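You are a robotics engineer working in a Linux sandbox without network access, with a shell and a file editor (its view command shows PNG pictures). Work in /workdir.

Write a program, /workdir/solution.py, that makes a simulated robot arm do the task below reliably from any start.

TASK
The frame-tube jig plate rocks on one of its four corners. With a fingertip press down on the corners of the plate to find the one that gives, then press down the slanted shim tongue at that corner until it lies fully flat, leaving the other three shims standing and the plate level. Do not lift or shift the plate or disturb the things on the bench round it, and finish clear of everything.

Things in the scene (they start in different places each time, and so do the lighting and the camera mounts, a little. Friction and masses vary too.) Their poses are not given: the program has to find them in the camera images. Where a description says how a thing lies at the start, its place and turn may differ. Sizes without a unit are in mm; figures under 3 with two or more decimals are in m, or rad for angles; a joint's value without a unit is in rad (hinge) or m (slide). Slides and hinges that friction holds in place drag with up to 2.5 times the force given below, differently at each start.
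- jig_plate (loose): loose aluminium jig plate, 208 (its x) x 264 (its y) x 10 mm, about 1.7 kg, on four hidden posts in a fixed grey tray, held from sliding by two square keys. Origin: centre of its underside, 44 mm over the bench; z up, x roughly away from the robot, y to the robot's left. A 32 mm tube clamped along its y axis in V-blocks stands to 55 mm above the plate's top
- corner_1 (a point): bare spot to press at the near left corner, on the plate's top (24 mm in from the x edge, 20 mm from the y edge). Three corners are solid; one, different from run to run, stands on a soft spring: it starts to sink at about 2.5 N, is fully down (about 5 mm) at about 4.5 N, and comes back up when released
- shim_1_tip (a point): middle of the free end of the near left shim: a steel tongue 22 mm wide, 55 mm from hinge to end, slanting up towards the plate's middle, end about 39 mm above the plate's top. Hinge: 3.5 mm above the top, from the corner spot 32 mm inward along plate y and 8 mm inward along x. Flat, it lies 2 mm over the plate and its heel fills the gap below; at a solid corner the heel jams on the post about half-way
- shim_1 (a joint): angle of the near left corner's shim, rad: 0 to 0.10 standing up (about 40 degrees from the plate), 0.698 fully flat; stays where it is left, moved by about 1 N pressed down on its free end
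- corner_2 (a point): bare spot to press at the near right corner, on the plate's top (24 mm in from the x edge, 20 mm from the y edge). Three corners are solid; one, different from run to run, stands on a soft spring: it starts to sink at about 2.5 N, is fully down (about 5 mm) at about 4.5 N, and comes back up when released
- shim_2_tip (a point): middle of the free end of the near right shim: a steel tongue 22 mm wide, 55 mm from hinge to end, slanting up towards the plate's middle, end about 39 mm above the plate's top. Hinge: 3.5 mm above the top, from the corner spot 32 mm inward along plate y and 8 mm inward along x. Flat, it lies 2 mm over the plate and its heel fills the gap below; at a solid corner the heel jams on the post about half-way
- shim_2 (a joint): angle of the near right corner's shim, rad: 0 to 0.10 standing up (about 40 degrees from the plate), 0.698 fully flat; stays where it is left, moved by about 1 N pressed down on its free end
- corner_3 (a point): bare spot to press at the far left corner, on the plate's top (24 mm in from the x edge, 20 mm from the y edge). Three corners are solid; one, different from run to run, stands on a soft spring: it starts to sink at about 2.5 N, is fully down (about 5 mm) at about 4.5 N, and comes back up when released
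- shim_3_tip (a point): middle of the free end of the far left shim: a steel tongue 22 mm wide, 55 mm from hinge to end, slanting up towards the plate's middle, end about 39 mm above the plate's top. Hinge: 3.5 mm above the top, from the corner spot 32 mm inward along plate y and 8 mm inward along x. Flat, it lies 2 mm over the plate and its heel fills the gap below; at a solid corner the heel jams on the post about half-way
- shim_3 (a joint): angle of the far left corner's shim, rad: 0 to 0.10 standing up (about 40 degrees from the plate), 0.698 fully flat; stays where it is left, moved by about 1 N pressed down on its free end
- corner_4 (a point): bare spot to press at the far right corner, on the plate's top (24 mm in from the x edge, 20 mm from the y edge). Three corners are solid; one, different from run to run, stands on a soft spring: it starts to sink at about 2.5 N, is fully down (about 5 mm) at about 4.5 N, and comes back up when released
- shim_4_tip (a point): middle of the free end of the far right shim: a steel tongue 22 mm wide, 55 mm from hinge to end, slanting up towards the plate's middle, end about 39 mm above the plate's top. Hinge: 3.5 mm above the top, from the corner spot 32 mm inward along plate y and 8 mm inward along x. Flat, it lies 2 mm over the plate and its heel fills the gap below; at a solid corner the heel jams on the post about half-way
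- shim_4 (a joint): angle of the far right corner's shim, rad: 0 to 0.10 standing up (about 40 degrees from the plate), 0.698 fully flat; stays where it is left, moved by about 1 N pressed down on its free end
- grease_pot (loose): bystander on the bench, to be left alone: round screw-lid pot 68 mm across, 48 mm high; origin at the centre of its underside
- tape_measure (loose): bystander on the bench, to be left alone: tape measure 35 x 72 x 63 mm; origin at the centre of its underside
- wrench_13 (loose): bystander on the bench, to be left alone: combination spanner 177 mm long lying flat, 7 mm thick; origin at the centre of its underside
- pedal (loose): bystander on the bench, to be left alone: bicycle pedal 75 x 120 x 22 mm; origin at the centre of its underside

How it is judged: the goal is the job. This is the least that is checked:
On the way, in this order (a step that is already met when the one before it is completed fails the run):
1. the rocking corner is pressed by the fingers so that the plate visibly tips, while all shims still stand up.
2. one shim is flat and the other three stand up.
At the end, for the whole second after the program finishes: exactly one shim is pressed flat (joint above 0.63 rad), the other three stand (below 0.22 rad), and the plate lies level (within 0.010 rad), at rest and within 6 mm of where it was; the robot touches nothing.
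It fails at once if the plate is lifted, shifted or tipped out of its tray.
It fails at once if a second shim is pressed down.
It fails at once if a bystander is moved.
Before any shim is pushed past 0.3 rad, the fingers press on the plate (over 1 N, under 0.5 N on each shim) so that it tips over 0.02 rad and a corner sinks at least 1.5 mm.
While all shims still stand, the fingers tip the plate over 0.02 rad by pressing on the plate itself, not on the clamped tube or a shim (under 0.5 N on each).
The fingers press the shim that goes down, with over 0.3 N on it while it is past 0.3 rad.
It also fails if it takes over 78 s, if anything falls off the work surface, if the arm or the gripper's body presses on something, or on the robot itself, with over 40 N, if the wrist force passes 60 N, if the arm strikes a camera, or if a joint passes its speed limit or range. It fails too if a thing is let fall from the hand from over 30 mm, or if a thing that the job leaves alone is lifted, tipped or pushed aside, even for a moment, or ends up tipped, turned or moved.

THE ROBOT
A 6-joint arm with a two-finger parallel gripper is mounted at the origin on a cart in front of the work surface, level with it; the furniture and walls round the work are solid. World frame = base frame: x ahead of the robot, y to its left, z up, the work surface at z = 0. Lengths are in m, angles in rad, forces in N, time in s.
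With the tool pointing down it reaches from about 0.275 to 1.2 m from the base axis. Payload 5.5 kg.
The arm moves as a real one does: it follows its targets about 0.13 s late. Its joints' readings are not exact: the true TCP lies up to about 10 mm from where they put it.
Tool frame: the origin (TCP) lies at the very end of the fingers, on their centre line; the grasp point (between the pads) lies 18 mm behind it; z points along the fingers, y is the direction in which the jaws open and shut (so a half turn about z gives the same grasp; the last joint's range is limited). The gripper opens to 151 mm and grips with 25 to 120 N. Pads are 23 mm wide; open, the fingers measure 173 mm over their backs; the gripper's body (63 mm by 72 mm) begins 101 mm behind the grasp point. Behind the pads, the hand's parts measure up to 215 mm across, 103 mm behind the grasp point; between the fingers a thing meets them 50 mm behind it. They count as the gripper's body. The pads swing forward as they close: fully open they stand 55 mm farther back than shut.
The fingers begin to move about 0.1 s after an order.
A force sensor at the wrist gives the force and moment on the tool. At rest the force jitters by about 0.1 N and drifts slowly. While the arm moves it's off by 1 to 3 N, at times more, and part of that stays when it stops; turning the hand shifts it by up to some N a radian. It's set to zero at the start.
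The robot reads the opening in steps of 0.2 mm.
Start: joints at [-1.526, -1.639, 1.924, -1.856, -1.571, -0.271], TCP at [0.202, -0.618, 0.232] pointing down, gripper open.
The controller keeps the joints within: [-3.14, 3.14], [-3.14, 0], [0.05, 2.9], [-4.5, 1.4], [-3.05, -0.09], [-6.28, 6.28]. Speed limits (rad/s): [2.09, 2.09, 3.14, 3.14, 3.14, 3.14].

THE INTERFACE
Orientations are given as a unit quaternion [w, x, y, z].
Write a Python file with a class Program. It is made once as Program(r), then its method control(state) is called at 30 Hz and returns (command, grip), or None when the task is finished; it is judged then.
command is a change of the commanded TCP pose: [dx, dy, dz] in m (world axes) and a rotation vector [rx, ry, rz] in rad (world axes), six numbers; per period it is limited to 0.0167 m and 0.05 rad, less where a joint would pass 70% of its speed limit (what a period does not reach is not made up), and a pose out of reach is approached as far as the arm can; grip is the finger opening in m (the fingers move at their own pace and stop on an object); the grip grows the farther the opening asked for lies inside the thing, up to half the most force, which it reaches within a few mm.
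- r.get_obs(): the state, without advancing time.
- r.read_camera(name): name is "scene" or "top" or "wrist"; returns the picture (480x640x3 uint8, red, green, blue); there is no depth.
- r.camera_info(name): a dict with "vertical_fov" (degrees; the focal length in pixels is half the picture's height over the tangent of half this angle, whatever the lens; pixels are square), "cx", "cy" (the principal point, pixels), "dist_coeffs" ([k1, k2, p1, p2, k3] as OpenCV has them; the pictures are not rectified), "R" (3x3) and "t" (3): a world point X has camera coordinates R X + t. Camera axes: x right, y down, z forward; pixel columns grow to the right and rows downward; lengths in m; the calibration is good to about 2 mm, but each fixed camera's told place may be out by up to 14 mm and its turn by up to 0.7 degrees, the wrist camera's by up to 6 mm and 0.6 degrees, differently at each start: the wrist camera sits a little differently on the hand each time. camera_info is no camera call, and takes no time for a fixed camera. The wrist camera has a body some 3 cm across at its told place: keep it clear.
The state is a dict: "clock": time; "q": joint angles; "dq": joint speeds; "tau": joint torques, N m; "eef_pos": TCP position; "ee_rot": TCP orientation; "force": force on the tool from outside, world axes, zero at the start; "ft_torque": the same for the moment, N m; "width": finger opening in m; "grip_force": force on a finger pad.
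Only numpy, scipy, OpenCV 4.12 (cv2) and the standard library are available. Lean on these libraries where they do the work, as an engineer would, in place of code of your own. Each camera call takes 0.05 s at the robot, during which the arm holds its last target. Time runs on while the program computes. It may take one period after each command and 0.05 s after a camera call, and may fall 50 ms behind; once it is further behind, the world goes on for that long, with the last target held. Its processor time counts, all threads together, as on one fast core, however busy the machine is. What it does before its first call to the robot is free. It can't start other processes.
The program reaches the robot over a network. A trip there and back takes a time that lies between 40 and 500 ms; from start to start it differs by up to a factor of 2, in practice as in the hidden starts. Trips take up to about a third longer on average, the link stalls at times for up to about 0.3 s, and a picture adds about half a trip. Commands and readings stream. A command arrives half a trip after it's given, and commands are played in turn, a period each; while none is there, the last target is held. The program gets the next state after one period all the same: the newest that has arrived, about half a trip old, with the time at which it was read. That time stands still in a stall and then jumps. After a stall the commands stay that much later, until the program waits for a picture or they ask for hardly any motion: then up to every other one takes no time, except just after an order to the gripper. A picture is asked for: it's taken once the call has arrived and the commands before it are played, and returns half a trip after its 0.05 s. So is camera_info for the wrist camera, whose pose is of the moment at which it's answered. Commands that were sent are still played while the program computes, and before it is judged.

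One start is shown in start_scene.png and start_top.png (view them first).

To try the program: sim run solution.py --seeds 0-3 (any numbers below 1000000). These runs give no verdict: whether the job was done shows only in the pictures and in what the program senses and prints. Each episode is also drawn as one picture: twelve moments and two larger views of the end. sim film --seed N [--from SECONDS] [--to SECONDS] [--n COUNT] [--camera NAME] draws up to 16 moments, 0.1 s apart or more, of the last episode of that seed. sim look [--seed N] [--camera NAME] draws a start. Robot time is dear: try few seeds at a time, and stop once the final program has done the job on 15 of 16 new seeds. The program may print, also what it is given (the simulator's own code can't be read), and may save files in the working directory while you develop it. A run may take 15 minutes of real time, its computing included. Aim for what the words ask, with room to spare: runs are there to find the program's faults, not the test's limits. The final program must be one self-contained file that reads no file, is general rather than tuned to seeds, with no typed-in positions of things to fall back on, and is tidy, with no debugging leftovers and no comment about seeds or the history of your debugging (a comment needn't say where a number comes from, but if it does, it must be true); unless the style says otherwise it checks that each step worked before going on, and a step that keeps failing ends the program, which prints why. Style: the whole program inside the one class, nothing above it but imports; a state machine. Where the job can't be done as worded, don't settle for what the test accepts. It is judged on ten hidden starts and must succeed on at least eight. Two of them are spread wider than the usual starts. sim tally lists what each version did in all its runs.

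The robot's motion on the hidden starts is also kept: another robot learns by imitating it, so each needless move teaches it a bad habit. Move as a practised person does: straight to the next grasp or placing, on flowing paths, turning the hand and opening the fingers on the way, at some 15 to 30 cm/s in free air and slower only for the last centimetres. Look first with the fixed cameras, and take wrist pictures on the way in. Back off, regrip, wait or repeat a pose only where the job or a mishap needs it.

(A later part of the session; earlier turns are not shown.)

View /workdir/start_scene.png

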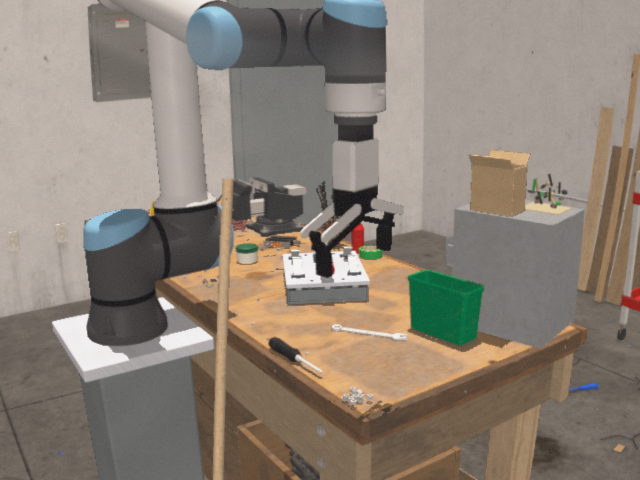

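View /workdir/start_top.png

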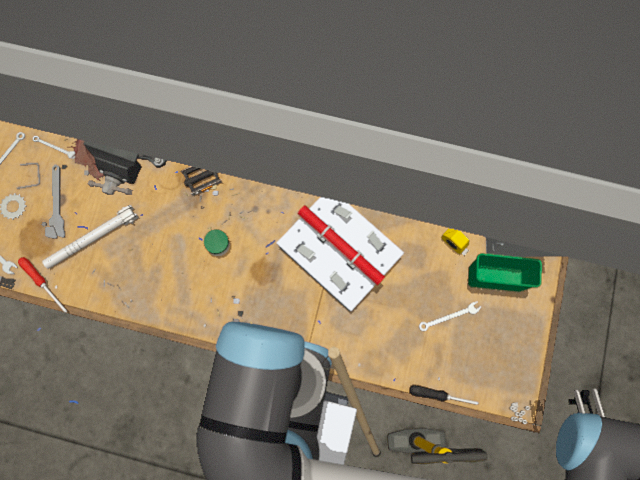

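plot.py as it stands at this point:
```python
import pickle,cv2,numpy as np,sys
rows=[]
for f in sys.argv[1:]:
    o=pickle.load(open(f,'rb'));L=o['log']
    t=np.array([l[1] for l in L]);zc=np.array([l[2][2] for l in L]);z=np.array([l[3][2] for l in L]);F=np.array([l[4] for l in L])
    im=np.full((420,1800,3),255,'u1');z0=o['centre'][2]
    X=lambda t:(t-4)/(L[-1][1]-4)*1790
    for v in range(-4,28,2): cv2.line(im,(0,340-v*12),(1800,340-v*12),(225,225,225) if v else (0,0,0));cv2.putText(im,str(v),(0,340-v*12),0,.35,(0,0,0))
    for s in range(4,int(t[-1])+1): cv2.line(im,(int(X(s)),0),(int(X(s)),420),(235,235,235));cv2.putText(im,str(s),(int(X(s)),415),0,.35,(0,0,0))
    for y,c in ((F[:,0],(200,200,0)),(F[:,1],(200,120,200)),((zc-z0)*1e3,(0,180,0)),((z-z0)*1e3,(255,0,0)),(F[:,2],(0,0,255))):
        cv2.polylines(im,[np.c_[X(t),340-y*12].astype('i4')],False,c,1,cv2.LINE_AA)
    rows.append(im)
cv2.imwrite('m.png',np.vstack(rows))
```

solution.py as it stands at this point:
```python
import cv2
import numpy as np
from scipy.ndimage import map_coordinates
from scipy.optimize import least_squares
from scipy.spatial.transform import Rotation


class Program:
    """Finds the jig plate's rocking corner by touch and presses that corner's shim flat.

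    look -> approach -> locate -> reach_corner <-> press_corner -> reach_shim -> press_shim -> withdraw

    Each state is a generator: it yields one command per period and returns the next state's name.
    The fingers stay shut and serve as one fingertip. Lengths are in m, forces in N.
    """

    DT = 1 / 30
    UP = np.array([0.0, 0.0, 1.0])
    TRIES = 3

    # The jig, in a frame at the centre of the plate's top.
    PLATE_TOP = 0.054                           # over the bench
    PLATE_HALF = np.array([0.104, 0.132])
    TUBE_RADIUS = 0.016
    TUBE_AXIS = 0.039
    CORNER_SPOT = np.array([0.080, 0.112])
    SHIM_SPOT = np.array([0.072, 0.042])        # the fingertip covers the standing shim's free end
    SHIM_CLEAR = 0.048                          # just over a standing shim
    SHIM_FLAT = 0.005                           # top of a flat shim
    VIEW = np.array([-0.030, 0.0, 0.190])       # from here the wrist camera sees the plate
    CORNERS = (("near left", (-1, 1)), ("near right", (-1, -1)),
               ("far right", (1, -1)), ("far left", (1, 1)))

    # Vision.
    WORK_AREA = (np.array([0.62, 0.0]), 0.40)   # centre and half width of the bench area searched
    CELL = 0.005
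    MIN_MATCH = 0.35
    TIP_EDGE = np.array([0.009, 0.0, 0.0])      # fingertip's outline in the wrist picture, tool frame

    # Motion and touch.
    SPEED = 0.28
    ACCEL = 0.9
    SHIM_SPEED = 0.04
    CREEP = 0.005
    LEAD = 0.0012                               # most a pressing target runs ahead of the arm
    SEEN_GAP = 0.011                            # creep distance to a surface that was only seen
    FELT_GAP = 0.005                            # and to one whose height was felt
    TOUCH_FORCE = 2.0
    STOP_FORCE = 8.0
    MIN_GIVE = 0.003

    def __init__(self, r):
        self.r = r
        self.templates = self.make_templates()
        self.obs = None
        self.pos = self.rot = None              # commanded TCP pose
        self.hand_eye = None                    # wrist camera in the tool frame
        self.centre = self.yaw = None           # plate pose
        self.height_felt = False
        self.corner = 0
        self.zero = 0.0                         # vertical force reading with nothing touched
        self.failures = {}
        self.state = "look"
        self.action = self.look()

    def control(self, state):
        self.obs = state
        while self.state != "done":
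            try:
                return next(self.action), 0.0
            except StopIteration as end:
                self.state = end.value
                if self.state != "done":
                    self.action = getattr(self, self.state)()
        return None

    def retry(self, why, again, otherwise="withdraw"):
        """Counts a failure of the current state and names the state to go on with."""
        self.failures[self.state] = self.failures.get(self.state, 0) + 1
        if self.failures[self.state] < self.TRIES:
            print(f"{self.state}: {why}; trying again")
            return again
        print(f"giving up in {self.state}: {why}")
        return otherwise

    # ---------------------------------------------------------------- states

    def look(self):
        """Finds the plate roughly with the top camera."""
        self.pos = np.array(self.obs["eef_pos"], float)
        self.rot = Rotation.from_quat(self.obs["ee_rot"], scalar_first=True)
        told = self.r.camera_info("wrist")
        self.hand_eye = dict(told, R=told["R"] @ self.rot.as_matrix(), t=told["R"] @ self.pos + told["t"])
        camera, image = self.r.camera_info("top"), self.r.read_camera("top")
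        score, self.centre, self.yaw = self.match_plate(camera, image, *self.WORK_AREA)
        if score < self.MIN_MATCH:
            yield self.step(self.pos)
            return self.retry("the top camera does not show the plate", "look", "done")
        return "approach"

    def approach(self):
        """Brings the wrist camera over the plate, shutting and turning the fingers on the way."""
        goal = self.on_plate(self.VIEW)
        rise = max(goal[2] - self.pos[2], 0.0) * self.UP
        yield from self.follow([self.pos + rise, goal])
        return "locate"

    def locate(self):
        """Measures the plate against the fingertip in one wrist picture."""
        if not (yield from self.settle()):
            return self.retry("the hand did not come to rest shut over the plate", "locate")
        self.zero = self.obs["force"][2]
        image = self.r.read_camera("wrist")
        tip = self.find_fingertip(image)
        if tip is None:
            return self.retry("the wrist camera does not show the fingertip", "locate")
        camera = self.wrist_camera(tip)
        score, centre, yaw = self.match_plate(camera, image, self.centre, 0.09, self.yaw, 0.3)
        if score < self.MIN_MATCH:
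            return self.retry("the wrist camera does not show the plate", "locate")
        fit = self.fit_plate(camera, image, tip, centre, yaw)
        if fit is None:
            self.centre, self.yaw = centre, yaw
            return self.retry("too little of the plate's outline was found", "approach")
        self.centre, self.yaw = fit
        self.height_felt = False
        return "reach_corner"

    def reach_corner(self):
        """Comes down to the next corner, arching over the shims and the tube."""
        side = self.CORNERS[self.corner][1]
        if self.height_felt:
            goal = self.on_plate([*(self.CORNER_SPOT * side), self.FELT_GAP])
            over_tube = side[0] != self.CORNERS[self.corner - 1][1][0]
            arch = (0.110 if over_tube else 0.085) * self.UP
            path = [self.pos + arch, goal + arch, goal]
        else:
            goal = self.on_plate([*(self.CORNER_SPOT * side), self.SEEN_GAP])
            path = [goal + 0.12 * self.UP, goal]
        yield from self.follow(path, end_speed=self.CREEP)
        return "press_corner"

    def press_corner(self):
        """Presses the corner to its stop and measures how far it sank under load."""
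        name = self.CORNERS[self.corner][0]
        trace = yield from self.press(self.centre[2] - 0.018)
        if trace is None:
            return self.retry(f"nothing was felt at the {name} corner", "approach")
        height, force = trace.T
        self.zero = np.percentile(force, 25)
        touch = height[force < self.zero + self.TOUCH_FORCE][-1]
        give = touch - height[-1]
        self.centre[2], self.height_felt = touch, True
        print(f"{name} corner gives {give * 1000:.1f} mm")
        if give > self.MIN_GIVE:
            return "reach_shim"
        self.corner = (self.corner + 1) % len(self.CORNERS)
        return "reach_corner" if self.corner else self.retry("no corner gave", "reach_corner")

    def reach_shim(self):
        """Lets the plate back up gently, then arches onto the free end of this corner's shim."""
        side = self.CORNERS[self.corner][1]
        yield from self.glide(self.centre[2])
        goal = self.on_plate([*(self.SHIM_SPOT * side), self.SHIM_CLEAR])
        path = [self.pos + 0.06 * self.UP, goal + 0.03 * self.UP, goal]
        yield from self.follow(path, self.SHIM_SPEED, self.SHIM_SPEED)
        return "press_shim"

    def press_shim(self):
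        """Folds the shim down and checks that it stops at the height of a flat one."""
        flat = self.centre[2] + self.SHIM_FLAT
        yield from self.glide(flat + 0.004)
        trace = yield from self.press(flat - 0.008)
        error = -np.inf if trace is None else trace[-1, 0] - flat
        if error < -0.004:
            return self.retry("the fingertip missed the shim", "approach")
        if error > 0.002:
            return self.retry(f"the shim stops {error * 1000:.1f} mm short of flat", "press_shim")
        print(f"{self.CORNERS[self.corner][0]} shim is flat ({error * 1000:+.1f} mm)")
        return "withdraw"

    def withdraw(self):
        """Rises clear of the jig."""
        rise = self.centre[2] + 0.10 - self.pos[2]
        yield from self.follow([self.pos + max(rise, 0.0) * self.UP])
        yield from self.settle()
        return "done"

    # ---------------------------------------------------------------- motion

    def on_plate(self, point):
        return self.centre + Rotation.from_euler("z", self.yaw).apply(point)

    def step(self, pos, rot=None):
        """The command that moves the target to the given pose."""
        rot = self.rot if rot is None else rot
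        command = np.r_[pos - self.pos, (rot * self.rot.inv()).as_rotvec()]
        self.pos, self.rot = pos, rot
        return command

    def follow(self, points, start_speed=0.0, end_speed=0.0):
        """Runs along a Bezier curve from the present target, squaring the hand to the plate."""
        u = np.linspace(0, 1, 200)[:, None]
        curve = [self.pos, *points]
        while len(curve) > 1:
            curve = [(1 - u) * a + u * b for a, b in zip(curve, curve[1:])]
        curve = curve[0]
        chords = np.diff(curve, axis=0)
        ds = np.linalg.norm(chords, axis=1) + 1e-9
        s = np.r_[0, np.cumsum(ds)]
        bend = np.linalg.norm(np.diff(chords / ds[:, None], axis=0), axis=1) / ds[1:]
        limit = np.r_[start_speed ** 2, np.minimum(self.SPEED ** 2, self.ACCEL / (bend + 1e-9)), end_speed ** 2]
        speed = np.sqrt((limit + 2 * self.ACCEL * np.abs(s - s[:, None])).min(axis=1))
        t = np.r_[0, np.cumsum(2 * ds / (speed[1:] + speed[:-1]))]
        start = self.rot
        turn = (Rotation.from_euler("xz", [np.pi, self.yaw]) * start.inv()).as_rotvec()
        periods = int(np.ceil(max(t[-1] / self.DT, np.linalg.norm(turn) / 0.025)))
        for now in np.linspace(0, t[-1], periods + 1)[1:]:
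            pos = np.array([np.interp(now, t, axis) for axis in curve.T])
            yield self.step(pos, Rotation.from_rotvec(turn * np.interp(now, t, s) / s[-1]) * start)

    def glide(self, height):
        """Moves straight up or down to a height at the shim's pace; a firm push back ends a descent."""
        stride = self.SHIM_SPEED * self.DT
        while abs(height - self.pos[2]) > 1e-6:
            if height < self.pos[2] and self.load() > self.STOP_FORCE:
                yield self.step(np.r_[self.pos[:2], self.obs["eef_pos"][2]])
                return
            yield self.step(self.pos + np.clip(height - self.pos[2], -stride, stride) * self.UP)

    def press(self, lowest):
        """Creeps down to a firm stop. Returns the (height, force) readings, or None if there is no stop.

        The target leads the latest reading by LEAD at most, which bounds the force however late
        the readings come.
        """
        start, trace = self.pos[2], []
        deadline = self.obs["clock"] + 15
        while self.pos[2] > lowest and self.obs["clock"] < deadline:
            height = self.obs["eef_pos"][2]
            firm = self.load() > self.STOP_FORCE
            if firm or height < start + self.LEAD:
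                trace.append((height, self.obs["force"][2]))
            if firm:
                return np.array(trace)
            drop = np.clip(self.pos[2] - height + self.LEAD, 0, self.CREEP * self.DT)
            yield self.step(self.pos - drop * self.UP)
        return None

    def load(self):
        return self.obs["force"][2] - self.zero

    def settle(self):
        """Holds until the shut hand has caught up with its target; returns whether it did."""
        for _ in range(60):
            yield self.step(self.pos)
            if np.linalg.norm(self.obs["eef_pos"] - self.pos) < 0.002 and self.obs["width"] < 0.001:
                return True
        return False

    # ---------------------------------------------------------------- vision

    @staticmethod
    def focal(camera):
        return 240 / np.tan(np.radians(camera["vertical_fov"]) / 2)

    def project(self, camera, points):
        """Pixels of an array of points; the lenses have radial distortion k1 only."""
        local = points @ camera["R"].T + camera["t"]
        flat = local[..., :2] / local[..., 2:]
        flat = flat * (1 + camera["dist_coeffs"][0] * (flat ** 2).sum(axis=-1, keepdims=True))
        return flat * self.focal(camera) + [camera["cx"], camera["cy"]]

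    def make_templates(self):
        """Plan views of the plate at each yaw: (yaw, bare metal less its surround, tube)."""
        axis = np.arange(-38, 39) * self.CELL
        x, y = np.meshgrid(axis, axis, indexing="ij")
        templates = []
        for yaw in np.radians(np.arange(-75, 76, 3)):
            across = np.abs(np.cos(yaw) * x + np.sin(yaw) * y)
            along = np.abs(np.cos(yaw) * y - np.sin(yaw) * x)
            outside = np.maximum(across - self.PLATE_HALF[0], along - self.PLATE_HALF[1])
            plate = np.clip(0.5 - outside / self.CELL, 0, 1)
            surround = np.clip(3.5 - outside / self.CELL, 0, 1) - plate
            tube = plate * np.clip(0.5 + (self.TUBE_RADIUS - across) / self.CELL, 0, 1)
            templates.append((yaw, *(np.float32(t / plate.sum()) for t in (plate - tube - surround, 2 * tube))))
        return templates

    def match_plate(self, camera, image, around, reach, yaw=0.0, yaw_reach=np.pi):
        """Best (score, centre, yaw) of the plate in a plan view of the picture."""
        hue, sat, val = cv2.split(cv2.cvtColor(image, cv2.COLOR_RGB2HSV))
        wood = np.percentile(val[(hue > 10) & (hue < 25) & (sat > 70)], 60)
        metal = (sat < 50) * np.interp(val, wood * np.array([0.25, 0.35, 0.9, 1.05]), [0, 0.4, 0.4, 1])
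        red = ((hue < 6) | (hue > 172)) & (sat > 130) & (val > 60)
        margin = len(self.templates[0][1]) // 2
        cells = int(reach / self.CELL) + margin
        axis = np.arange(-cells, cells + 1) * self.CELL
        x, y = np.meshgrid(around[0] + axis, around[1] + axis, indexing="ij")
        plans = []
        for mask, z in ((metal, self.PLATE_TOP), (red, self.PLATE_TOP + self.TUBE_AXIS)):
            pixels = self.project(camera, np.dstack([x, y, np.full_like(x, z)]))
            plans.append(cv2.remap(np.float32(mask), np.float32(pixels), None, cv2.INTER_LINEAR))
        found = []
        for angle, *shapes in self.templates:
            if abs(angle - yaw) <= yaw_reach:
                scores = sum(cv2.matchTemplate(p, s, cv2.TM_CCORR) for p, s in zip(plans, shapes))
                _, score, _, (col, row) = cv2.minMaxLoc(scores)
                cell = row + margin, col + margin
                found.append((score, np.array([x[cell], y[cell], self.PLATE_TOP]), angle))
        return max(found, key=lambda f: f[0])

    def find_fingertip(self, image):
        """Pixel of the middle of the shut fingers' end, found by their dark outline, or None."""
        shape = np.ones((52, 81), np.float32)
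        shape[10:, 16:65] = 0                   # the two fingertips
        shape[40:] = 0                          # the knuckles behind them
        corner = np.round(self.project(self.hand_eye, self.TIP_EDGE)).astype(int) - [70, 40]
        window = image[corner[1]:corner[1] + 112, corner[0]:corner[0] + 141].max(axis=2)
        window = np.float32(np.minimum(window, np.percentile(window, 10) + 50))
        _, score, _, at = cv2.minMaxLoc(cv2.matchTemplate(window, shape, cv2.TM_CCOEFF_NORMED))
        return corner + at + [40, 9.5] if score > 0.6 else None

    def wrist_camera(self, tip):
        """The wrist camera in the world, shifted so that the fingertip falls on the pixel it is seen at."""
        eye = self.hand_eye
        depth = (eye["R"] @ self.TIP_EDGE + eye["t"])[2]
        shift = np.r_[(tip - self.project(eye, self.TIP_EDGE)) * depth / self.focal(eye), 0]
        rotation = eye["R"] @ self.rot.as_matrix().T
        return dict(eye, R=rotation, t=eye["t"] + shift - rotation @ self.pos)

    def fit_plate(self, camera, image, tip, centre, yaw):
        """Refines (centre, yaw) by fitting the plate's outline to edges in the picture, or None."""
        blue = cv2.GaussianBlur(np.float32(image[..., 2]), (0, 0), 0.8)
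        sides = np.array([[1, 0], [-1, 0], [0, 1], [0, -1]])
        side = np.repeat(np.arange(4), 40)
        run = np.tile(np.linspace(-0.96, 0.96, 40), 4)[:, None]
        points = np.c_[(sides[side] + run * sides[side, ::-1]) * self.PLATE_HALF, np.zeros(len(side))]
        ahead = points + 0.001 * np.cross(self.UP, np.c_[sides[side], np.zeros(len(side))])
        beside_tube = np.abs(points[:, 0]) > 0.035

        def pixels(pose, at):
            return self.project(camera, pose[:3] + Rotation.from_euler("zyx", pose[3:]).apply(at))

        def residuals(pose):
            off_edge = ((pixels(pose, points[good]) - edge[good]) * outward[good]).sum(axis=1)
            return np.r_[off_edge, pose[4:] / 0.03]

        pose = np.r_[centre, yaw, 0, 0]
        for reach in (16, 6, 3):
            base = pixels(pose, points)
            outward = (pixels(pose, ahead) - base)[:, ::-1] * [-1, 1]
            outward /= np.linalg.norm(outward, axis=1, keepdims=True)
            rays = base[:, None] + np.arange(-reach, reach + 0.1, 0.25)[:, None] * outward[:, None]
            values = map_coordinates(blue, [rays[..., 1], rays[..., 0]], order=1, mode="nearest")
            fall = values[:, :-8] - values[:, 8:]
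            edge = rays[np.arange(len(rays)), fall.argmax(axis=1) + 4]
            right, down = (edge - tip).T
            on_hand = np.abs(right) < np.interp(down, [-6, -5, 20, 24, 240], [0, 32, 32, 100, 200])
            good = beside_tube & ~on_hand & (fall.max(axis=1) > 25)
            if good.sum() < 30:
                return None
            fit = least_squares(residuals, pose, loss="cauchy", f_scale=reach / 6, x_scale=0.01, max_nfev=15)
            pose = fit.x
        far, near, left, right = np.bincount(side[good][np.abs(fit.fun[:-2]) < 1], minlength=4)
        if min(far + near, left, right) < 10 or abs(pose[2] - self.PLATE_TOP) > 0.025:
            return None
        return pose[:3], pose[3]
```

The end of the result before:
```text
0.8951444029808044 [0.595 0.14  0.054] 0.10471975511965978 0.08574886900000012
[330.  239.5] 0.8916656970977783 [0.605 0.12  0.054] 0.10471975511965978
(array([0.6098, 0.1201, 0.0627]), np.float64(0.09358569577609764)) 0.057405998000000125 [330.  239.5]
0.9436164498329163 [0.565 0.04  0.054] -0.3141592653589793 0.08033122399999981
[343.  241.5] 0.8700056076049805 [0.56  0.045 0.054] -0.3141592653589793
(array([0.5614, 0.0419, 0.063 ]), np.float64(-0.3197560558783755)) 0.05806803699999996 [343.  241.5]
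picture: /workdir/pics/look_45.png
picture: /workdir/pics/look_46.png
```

```bash
cd /workdir; cat > off2.py <<'E'
import pickle,cv2,numpy as np
from solution import *
p=Program(None);cam=pickle.load(open('d/p0.pkl','rb'))['top'][0];T=[]
for k in range(11,47):
  im=cv2.imread(f'pics/look_{k}.png')[...,::-1].copy()
  s,c,y=p.match_plate(cam,im,*p.WORK_AREA);p.centre,p.yaw=c,y
  q=p.project(cam,p.on_plate(np.array([[.104,.132,0],[.104,-.132,0],[-.104,-.132,0],[-.104,.132,0]])))
  m=q.mean(0);im2=im.copy();vv,uu=np.mgrid[:480,:640];im2[vv<m[1]+8+.19*(uu-m[0])]=(100,98,96)
  s2,c2,y2=p.match_plate(cam,im2,*p.WORK_AREA)
  print(k,'%.2f'%s,c[:2].round(3),round(y,2),'| occl %.2f'%s2,((c2-c)[:2]*1e3).round(),round(y2-y,2))
  cv2.polylines(im,[q.round().astype('i4')],True,(0,0,255),1);T.append(im[120:340,170:480,::-1])
cv2.imwrite('m.png',np.vstack([np.hstack(T[i:i+6]) for i in range(0,36,6)]))
E
python3 off2.py
```

View /workdir/m.png

```text
11 0.88 [ 0.62  -0.035] -0.26 | occl 0.45 [-5.  0.] 0.0
12 0.93 [0.615 0.115] 0.21 | occl 0.47 [-5.  0.] 0.0
13 0.77 [ 0.585 -0.065] -0.42 | occl 0.48 [-5.  0.] 0.0
14 0.94 [ 0.55 -0.12] 0.21 | occl 0.46 [-5.  0.] -0.05
15 0.92 [0.605 0.08 ] 0.05 | occl 0.46 [-5.  0.] 0.0
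16 0.94 [0.6  0.13] -0.21 | occl 0.45 [-5.  0.] 0.0
17 0.75 [0.585 0.02 ] -0.16 | occl 0.38 [-5.  0.] 0.0
18 0.91 [ 0.565 -0.025] -0.16 | occl 0.45 [-5.  0.] -0.05
19 0.94 [ 0.57  -0.085] -0.05 | occl 0.47 [-5.  0.] 0.0
20 0.95 [0.49  0.105] 0.26 | occl 0.48 [-5.  0.] 0.0
21 0.87 [0.505 0.13 ] 0.26 | occl 0.44 [-5.  0.] 0.0
22 0.79 [ 0.52 -0.15] -0.37 | occl 0.47 [-5. -5.] 0.0
23 0.94 [0.585 0.   ] -0.37 | occl 0.48 [-5.  0.] 0.05
24 0.73 [0.53  0.045] 0.1 | occl 0.46 [0. 0.] 0.0
25 0.93 [ 0.575 -0.07 ] -0.16 | occl 0.47 [-5.  0.] 0.0
26 0.91 [0.63 0.08] 0.1 | occl 0.46 [-5.  0.] 0.0
27 0.92 [0.53  0.105] 0.05 | occl 0.47 [-5.  0.] 0.0
28 0.45 [ 0.575 -0.03 ] 0.21 | occl 0.40 [-5. -5.] -0.05
29 0.95 [0.56  0.175] -0.31 | occl 0.49 [-5.  0.] 0.0
30 0.95 [ 0.6   -0.025] 0.05 | occl 0.48 [-5.  0.] -0.05
31 0.94 [ 0.595 -0.07 ] 0.42 | occl 0.49 [-5.  5.] 0.0
32 0.90 [ 0.545 -0.055] -0.1 | occl 0.43 [-5.  5.] 0.0
33 0.90 [0.605 0.02 ] 0.0 | occl 0.48 [-5.  0.] 0.0
34 0.82 [0.585 0.045] 0.05 | occl 0.39 [-10.   0.] 0.0
35 0.95 [ 0.485 -0.065] -0.16 | occl 0.48 [-5. -5.] 0.0
36 0.75 [0.6  0.09] 0.21 | occl 0.46 [0. 0.] 0.0
37 0.92 [0.615 0.065] 0.21 | occl 0.47 [-10.   0.] 0.0
38 0.88 [ 0.56 -0.14] -0.16 | occl 0.48 [-5.  5.] 0.05
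39 0.92 [0.555 0.065] 0.21 | occl 0.45 [-10.   0.] 0.0
40 0.91 [0.585 0.075] 0.58 | occl 0.50 [-10.   5.] 0.0
41 0.94 [ 0.535 -0.12 ] -0.26 | occl 0.49 [-5.  0.] 0.0
42 0.90 [0.57  0.005] -0.16 | occl 0.44 [-5.  0.] 0.0
43 0.69 [0.61 0.11] 0.16 | occl 0.30 [-5.  0.] 0.0
44 0.92 [ 0.595 -0.045] 0.31 | occl 0.47 [-5.  0.] 0.0
45 0.86 [0.54 0.08] 0.52 | occl 0.44 [-5.  0.] 0.0
46 0.93 [ 0.585 -0.015] 0.21 | occl 0.47 [-5.  0.] 0.0
```

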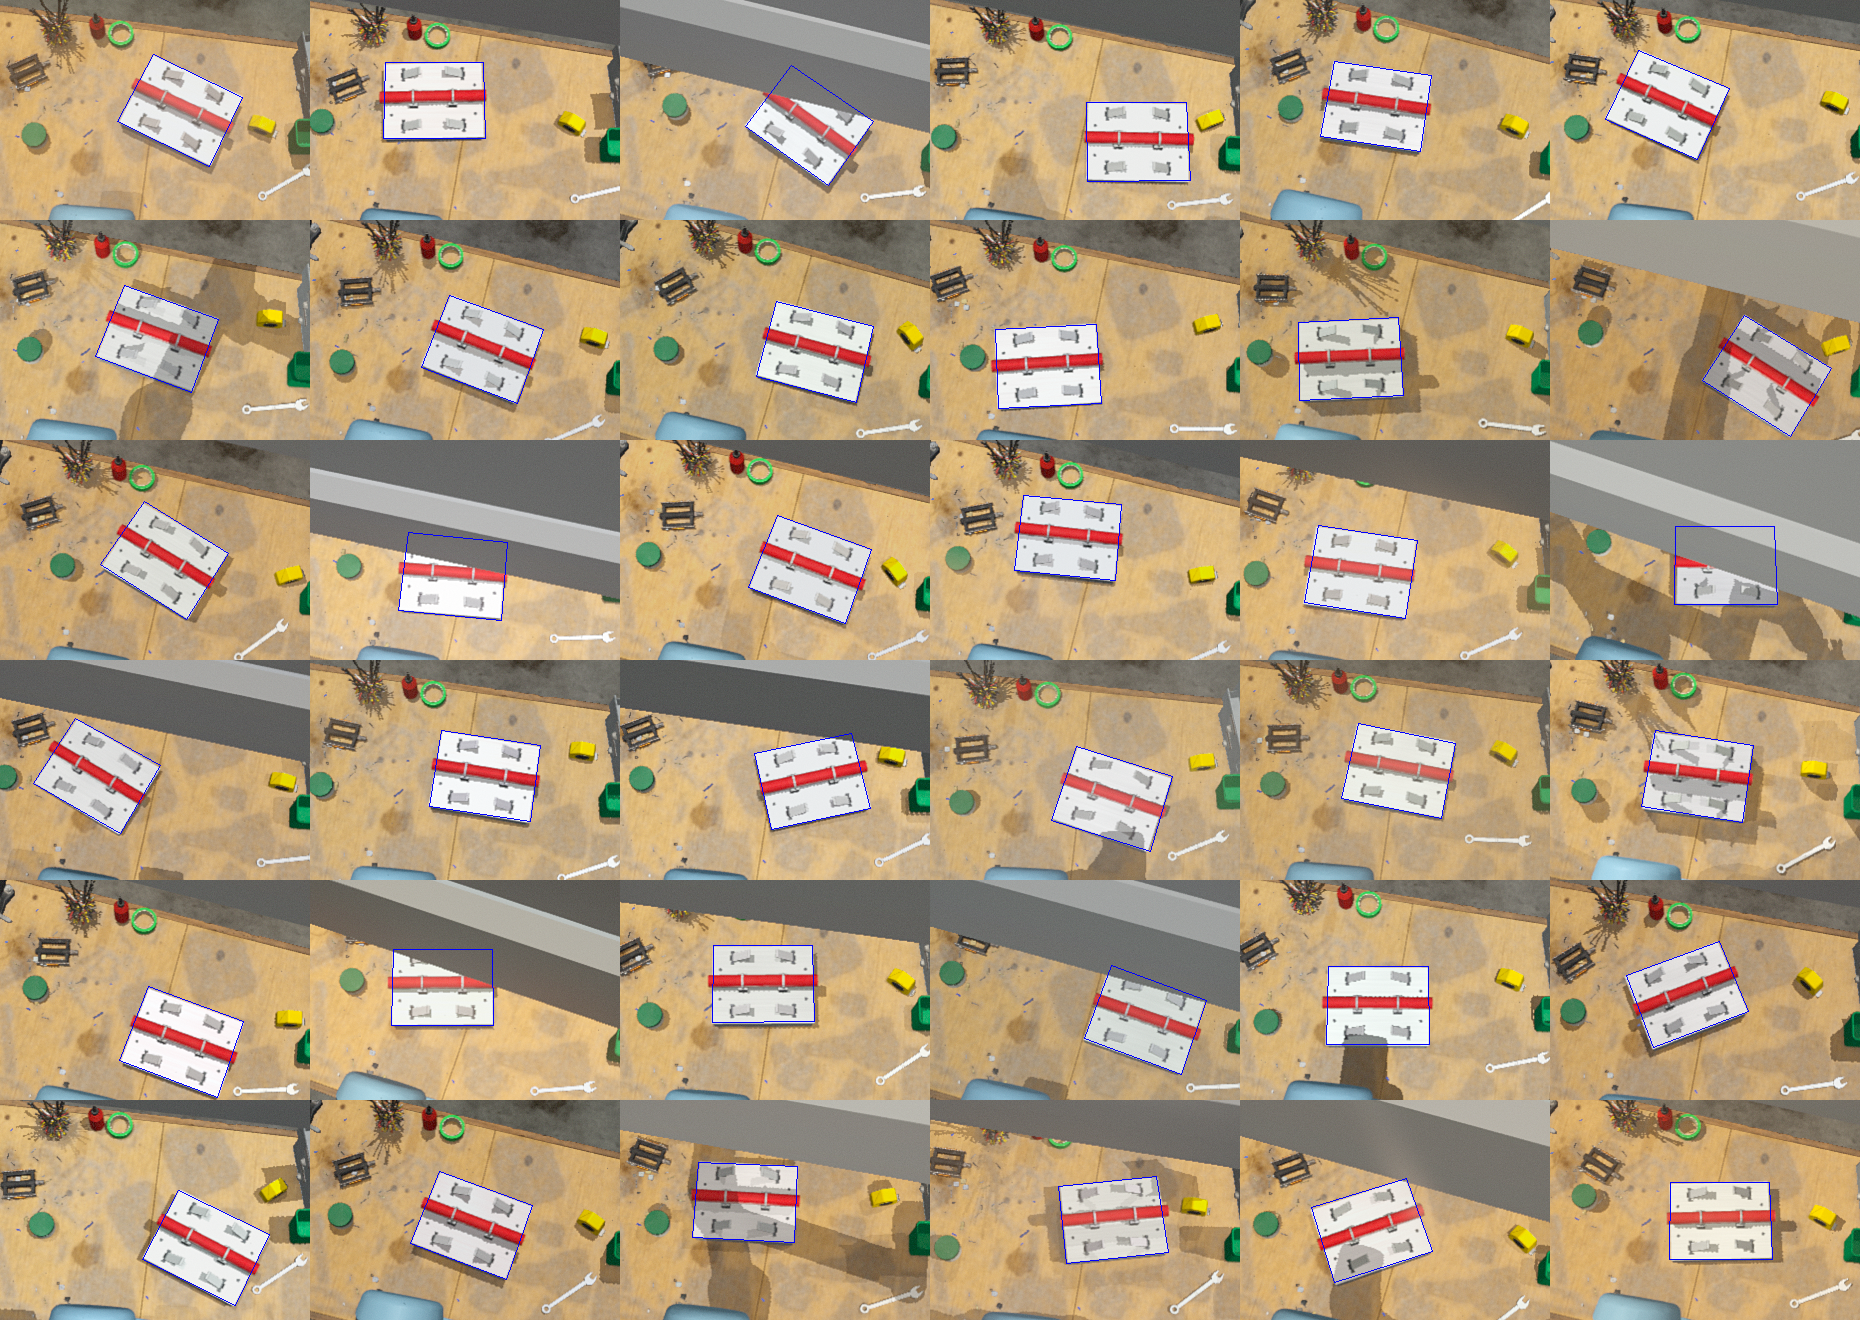

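```bash
cd /workdir; for s in $(seq 100 123); do sim look --seed $s --camera scene; done | tail -1; cat > off3.py <<'E'
import pickle,cv2,numpy as np
from solution import *
p=Program(None);o=pickle.load(open('d/p0.pkl','rb'));cam=o['scene'][0];T=[]
print(p.match_plate(*o['scene'],*p.WORK_AREA),p.match_plate(*o['top'],*p.WORK_AREA))
for k in range(47,71):
  im=cv2.imread(f'pics/look_{k}.png')[...,::-1].copy()
  s,c,y=p.match_plate(cam,im,*p.WORK_AREA);p.centre,p.yaw=c,y
  q=p.project(cam,p.on_plate(np.array([[.104,.132,0],[.104,-.132,0],[-.104,-.132,0],[-.104,.132,0]])))
  it=cv2.imread(f'pics/look_{k-36}.png')[...,::-1].copy()
  s2,c2,y2=p.match_plate(o['top'][0],it,*p.WORK_AREA)
  m=p.project(o['top'][0],c2);vv,uu=np.mgrid[:480,:640];sh=int(330-150);it2=it.copy();it2[vv<m[1]+65+.19*(uu-m[0])]=(100,98,96)
  print(k,'%.2f'%s,c[:2].round(3),round(y,2),c2[:2].round(3),round(y2,2),'hidden top %.2f'%p.match_plate(o['top'][0],it2,*p.WORK_AREA)[0])
  cv2.polylines(im,[q.round().astype('i4')],True,(0,0,255),1);T.append(im[150:370,170:480,::-1])
cv2.imwrite('m.png',np.vstack([np.hstack(T[i:i+6]) for i in range(0,24,6)]))
E
python3 off3.py
```

View /workdir/m.png

```text
picture: /workdir/pics/look_70.png
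(0.6148773431777954, array([0.575, 0.035, 0.054]), np.float64(-0.3665191429188092)) (0.9449165463447571, array([0.565, 0.04 , 0.054]), np.float64(-0.3141592653589793))
47 0.81 [ 0.64 -0.07] -0.47 [ 0.62  -0.035] -0.26 hidden top 0.26
48 0.50 [0.675 0.035] -0.68 [0.615 0.115] 0.21 hidden top 0.26
49 0.72 [ 0.55 -0.1 ] -0.42 [ 0.585 -0.065] -0.42 hidden top 0.26
50 0.65 [ 0.56  -0.175] 0.0 [ 0.55 -0.12] 0.21 hidden top 0.26
51 0.55 [1.02 0.25] -0.84 [0.605 0.08 ] 0.05 hidden top 0.26
52 0.53 [0.71  0.085] -0.63 [0.6  0.13] -0.21 hidden top 0.26
53 0.48 [ 0.595 -0.055] -0.26 [0.585 0.02 ] -0.16 hidden top 0.26
54 0.62 [ 0.575 -0.05 ] -0.26 [ 0.565 -0.025] -0.16 hidden top 0.26
55 0.63 [ 0.585 -0.105] -0.16 [ 0.57  -0.085] -0.05 hidden top 0.26
56 0.63 [0.47  0.055] 0.21 [0.49  0.105] 0.26 hidden top 0.26
57 0.57 [1.02 0.1 ] -0.73 [0.505 0.13 ] 0.26 hidden top 0.26
58 0.72 [ 0.49  -0.255] -0.42 [ 0.52 -0.15] -0.37 hidden top 0.26
59 0.63 [ 0.545 -0.055] -0.37 [0.585 0.   ] -0.37 hidden top 0.26
60 0.59 [0.485 0.   ] 0.1 [0.53  0.045] 0.1 hidden top 0.26
61 0.71 [ 0.585 -0.11 ] -0.21 [ 0.575 -0.07 ] -0.16 hidden top 0.26
62 0.49 [0.605 0.01 ] 0.1 [0.63 0.08] 0.1 hidden top 0.26
63 0.56 [0.56 0.05] -0.1 [0.53  0.105] 0.05 hidden top 0.26
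64 0.61 [1.02 0.13] -0.73 [ 0.575 -0.03 ] 0.21 hidden top 0.26
65 0.63 [0.52 0.11] -0.37 [0.56  0.175] -0.31 hidden top 0.26
66 0.55 [ 0.54  -0.155] -0.1 [ 0.6   -0.025] 0.05 hidden top 0.26
67 0.62 [ 0.54 -0.19] 0.16 [ 0.595 -0.07 ] 0.42 hidden top 0.26
68 0.69 [ 0.5   -0.165] -0.31 [ 0.545 -0.055] -0.1 hidden top 0.26
69 0.56 [ 0.545 -0.09 ] -0.1 [0.605 0.02 ] 0.0 hidden top 0.26
70 0.52 [ 0.54 -0.01] 0.05 [0.585 0.045] 0.05 hidden top 0.26
```

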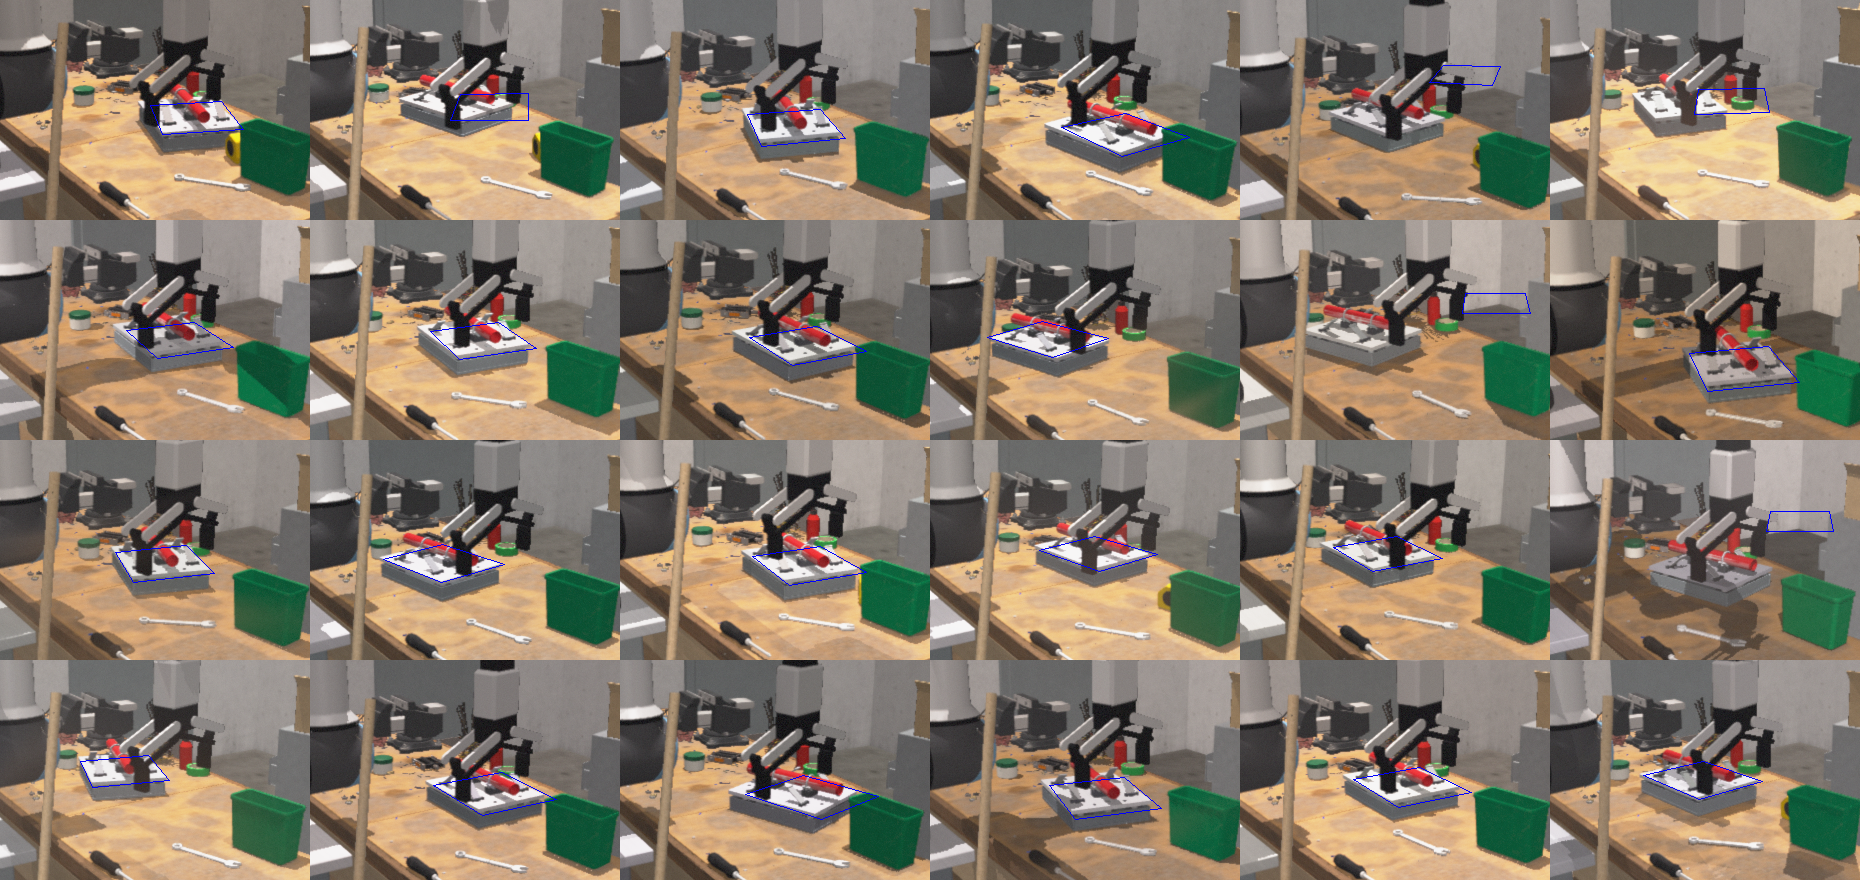

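```bash
cd /workdir; python3 - <<'E'
s=open('solution.py').read()
def rep(a,b):
    global s
    assert s.count(a)==1,a
    s=s.replace(a,b)
rep('(np.array([0.62, 0.0]), 0.40)','(np.array([0.57, 0.0]), 0.30)')
rep('''        camera, image = self.r.camera_info("top"), self.r.read_camera("top")
        score, self.centre, self.yaw = self.match_plate(camera, image, *self.WORK_AREA)
        if score < self.MIN_MATCH:
            yield self.step(self.pos)
            return self.retry("the top camera does not show the plate", "look", "done")
        return "approach"
''','''        for name in ("top", "scene"):
            camera, image = self.r.camera_info(name), self.r.read_camera(name)
            score, self.centre, self.yaw = self.match_plate(camera, image, *self.WORK_AREA)
            if score > self.MIN_MATCH:
                return "approach"
        yield self.step(self.pos)
        return self.retry("neither fixed camera shows the plate", "look", "done")
''')
rep('"""Finds the plate roughly with the top camera."""','"""Finds the plate roughly from the top, or from the side if it is hidden there."""')
rep('self.centre, 0.09, self.yaw, 0.3)','self.centre, 0.18)')
rep('''        fit = self.fit_plate(camera, image, tip, centre, yaw)
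        if fit is None:
            self.centre, self.yaw = centre, yaw
            return self.retry("too little of the plate's outline was found", "approach")
''','''        in_view = np.linalg.norm(centre - self.centre) < 0.07
        fit = self.fit_plate(camera, image, tip, centre, yaw) if in_view else None
        if fit is None:
            self.centre, self.yaw = centre, yaw
            return self.retry("too little of the plate's outline is in view", "approach")
''')
rep(', reach, yaw=0.0, yaw_reach=np.pi):',', reach):')
rep('''        for angle, *shapes in self.templates:
            if abs(angle - yaw) <= yaw_reach:
                scores = sum(cv2.matchTemplate(p, s, cv2.TM_CCORR) for p, s in zip(plans, shapes))
                _, score, _, (col, row) = cv2.minMaxLoc(scores)
                cell = row + margin, col + margin
                found.append((score, np.array([x[cell], y[cell], self.PLATE_TOP]), angle))
''','''        for yaw, *shapes in self.templates:
            scores = sum(cv2.matchTemplate(p, s, cv2.TM_CCORR) for p, s in zip(plans, shapes))
            _, score, _, (col, row) = cv2.minMaxLoc(scores)
            cell = row + margin, col + margin
            found.append((score, np.array([x[cell], y[cell], self.PLATE_TOP]), yaw))
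''')
rep('MIN_MATCH = 0.35','MIN_MATCH = 0.38')
open('solution.py','w').write(s)
E
python3 off3.py | cut -c1-70; cat solution.py wrap.txt > dbg.py; sim run dbg.py --seeds 117,111,129,2 ; python3 plot.py d/s*
```

View /workdir/m.png

```text
(0.6148772835731506, array([0.575, 0.035, 0.054]), np.float64(-0.36651
47 0.81 [ 0.64 -0.07] -0.47 [ 0.62  -0.035] -0.26 hidden top 0.26
48 0.50 [0.675 0.035] -0.68 [0.615 0.115] 0.21 hidden top 0.26
49 0.72 [ 0.55 -0.1 ] -0.42 [ 0.585 -0.065] -0.42 hidden top 0.26
50 0.65 [ 0.56  -0.175] 0.0 [ 0.55 -0.12] 0.21 hidden top 0.26
51 0.48 [0.48  0.085] -0.73 [0.605 0.08 ] 0.05 hidden top 0.26
52 0.53 [0.71  0.085] -0.63 [0.6  0.13] -0.21 hidden top 0.26
53 0.48 [ 0.595 -0.055] -0.26 [0.585 0.02 ] -0.16 hidden top 0.26
54 0.62 [ 0.575 -0.05 ] -0.26 [ 0.565 -0.025] -0.16 hidden top 0.26
55 0.63 [ 0.585 -0.105] -0.16 [ 0.57  -0.085] -0.05 hidden top 0.26
56 0.63 [0.47  0.055] 0.21 [0.49  0.105] 0.26 hidden top 0.26
57 0.55 [0.52 0.15] 0.26 [0.505 0.13 ] 0.26 hidden top 0.26
58 0.72 [ 0.49  -0.255] -0.42 [ 0.52 -0.15] -0.37 hidden top 0.26
59 0.63 [ 0.545 -0.055] -0.37 [0.585 0.   ] -0.37 hidden top 0.26
60 0.59 [0.485 0.   ] 0.1 [0.53  0.045] 0.1 hidden top 0.26
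61 0.71 [ 0.585 -0.11 ] -0.21 [ 0.575 -0.07 ] -0.16 hidden top 0.26
62 0.49 [0.605 0.01 ] 0.1 [0.63 0.08] 0.1 hidden top 0.26
63 0.56 [0.56 0.05] -0.1 [0.53  0.105] 0.05 hidden top 0.26
64 0.50 [ 0.515 -0.075] 0.31 [ 0.575 -0.03 ] 0.21 hidden top 0.26
65 0.63 [0.52 0.11] -0.37 [0.56  0.175] -0.31 hidden top 0.26
66 0.55 [ 0.54  -0.155] -0.1 [ 0.6   -0.025] 0.05 hidden top 0.26
67 0.62 [ 0.54 -0.19] 0.16 [ 0.595 -0.07 ] 0.42 hidden top 0.26
68 0.69 [ 0.5   -0.165] -0.31 [ 0.545 -0.055] -0.1 hidden top 0.26
69 0.56 [ 0.545 -0.09 ] -0.1 [0.605 0.02 ] 0.0 hidden top 0.26
70 0.52 [ 0.54 -0.01] 0.05 [0.585 0.045] 0.05 hidden top 0.26
seed 117: ran (15.52 s, 0.07 s of it while the program computed)
  peaks (forces smoothed over 0.04 s; joint_speed as a share of its limit): {'wrist_N': 16.2, 'joint_speed': 0.29}
  printed:
    match 0.45 [ 0.555 -0.025  0.054] 0.31
    match 0.84 [ 0.57  -0.04   0.054] 0.31
    tip [342.  225.5] fit (array([ 0.5718, -0.041 ,  0.0579]), np.float64(0.3248271029478185))
       stop -3.9 zero 0.07 n 123
    near left corner gives 5.2 mm
       stop 4.5 zero 0.82 n 48
    near left shim is flat (-0.5 mm)
    d/s11302.pkl grip 7.943409400292438
seed 111: ran (25.29 s, 0.07 s of it while the program computed)
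  peaks (forces smoothed over 0.04 s; joint_speed as a share of its limit): {'wrist_N': 22.57, 'joint_speed': 0.28}
  printed:
    match 0.79 [ 0.525 -0.165  0.054] -0.31
    match 0.82 [ 0.525 -0.155  0.054] -0.31
    tip [343.  236.5] fit (array([ 0.528 , -0.1525,  0.0622]), np.float64(-0.3075080626973628))
       stop -2.8 zero 0.17 n 107
    near left corner gives 0.1 mm
       stop -0.2 zero 0.33 n 46
    near right corner gives 0.2 mm
       stop 0.6 zero 0.21 n 41
    far right corner gives 0.2 mm
       stop -5.3 zero 0.00 n 94
    far left corner gives 5.4 mm
       stop 4.2 zero 1.36 n 49
    far left shim is flat (-0.8 mm)
    d/s09537.pkl grip 11.158845378522528
seed 129: ran (15.14 s, 0.11 s of it while the program computed)
  peaks (forces smoothed over 0.04 s; joint_speed as a share of its limit): {'wrist_N': 14.93, 'joint_speed': 0.3}
  printed:
    match 0.92 [0.575 0.06  0.054] 0.58
    match 0.94 [0.585 0.05  0.054] 0.58
    tip [335.  238.5] fit (array([0.5855, 0.0537, 0.0594]), np.float64(0.5679636412942433))
       stop -5.3 zero 0.07 n 117
    near left corner gives 5.3 mm
       stop 4.4 zero 1.48 n 47
    near left shim is flat (-0.6 mm)
    d/s06912.pkl grip 7.395460245692789
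seed 2: ran (15.22 s, 0.1 s of it while the program computed)
  peaks (forces smoothed over 0.04 s; joint_speed as a share of its limit): {'wrist_N': 17.26, 'joint_speed': 0.27}
  printed:
    match 0.91 [ 0.61  -0.03   0.054] 0.10
    match 0.93 [ 0.595 -0.04   0.054] 0.10
    tip [343.  242.5] fit (array([ 0.598 , -0.0408,  0.0604]), np.float64(0.10561893600918645))
       stop -6.1 zero 0.09 n 122
    near left corner gives 5.3 mm
       stop 4.3 zero 0.96 n 42
    near left shim is flat (-0.7 mm)
    d/s05780.pkl grip 8.498710827916511
seed 2 drawn, picture: /workdir/pics/film_10_2.png
seed 111 drawn, picture: /workdir/pics/film_10_111.png
seed 117 drawn, picture: /workdir/pics/film_10_117.png
seed 129 drawn, picture: /workdir/pics/film_10_129.png
4 run
```

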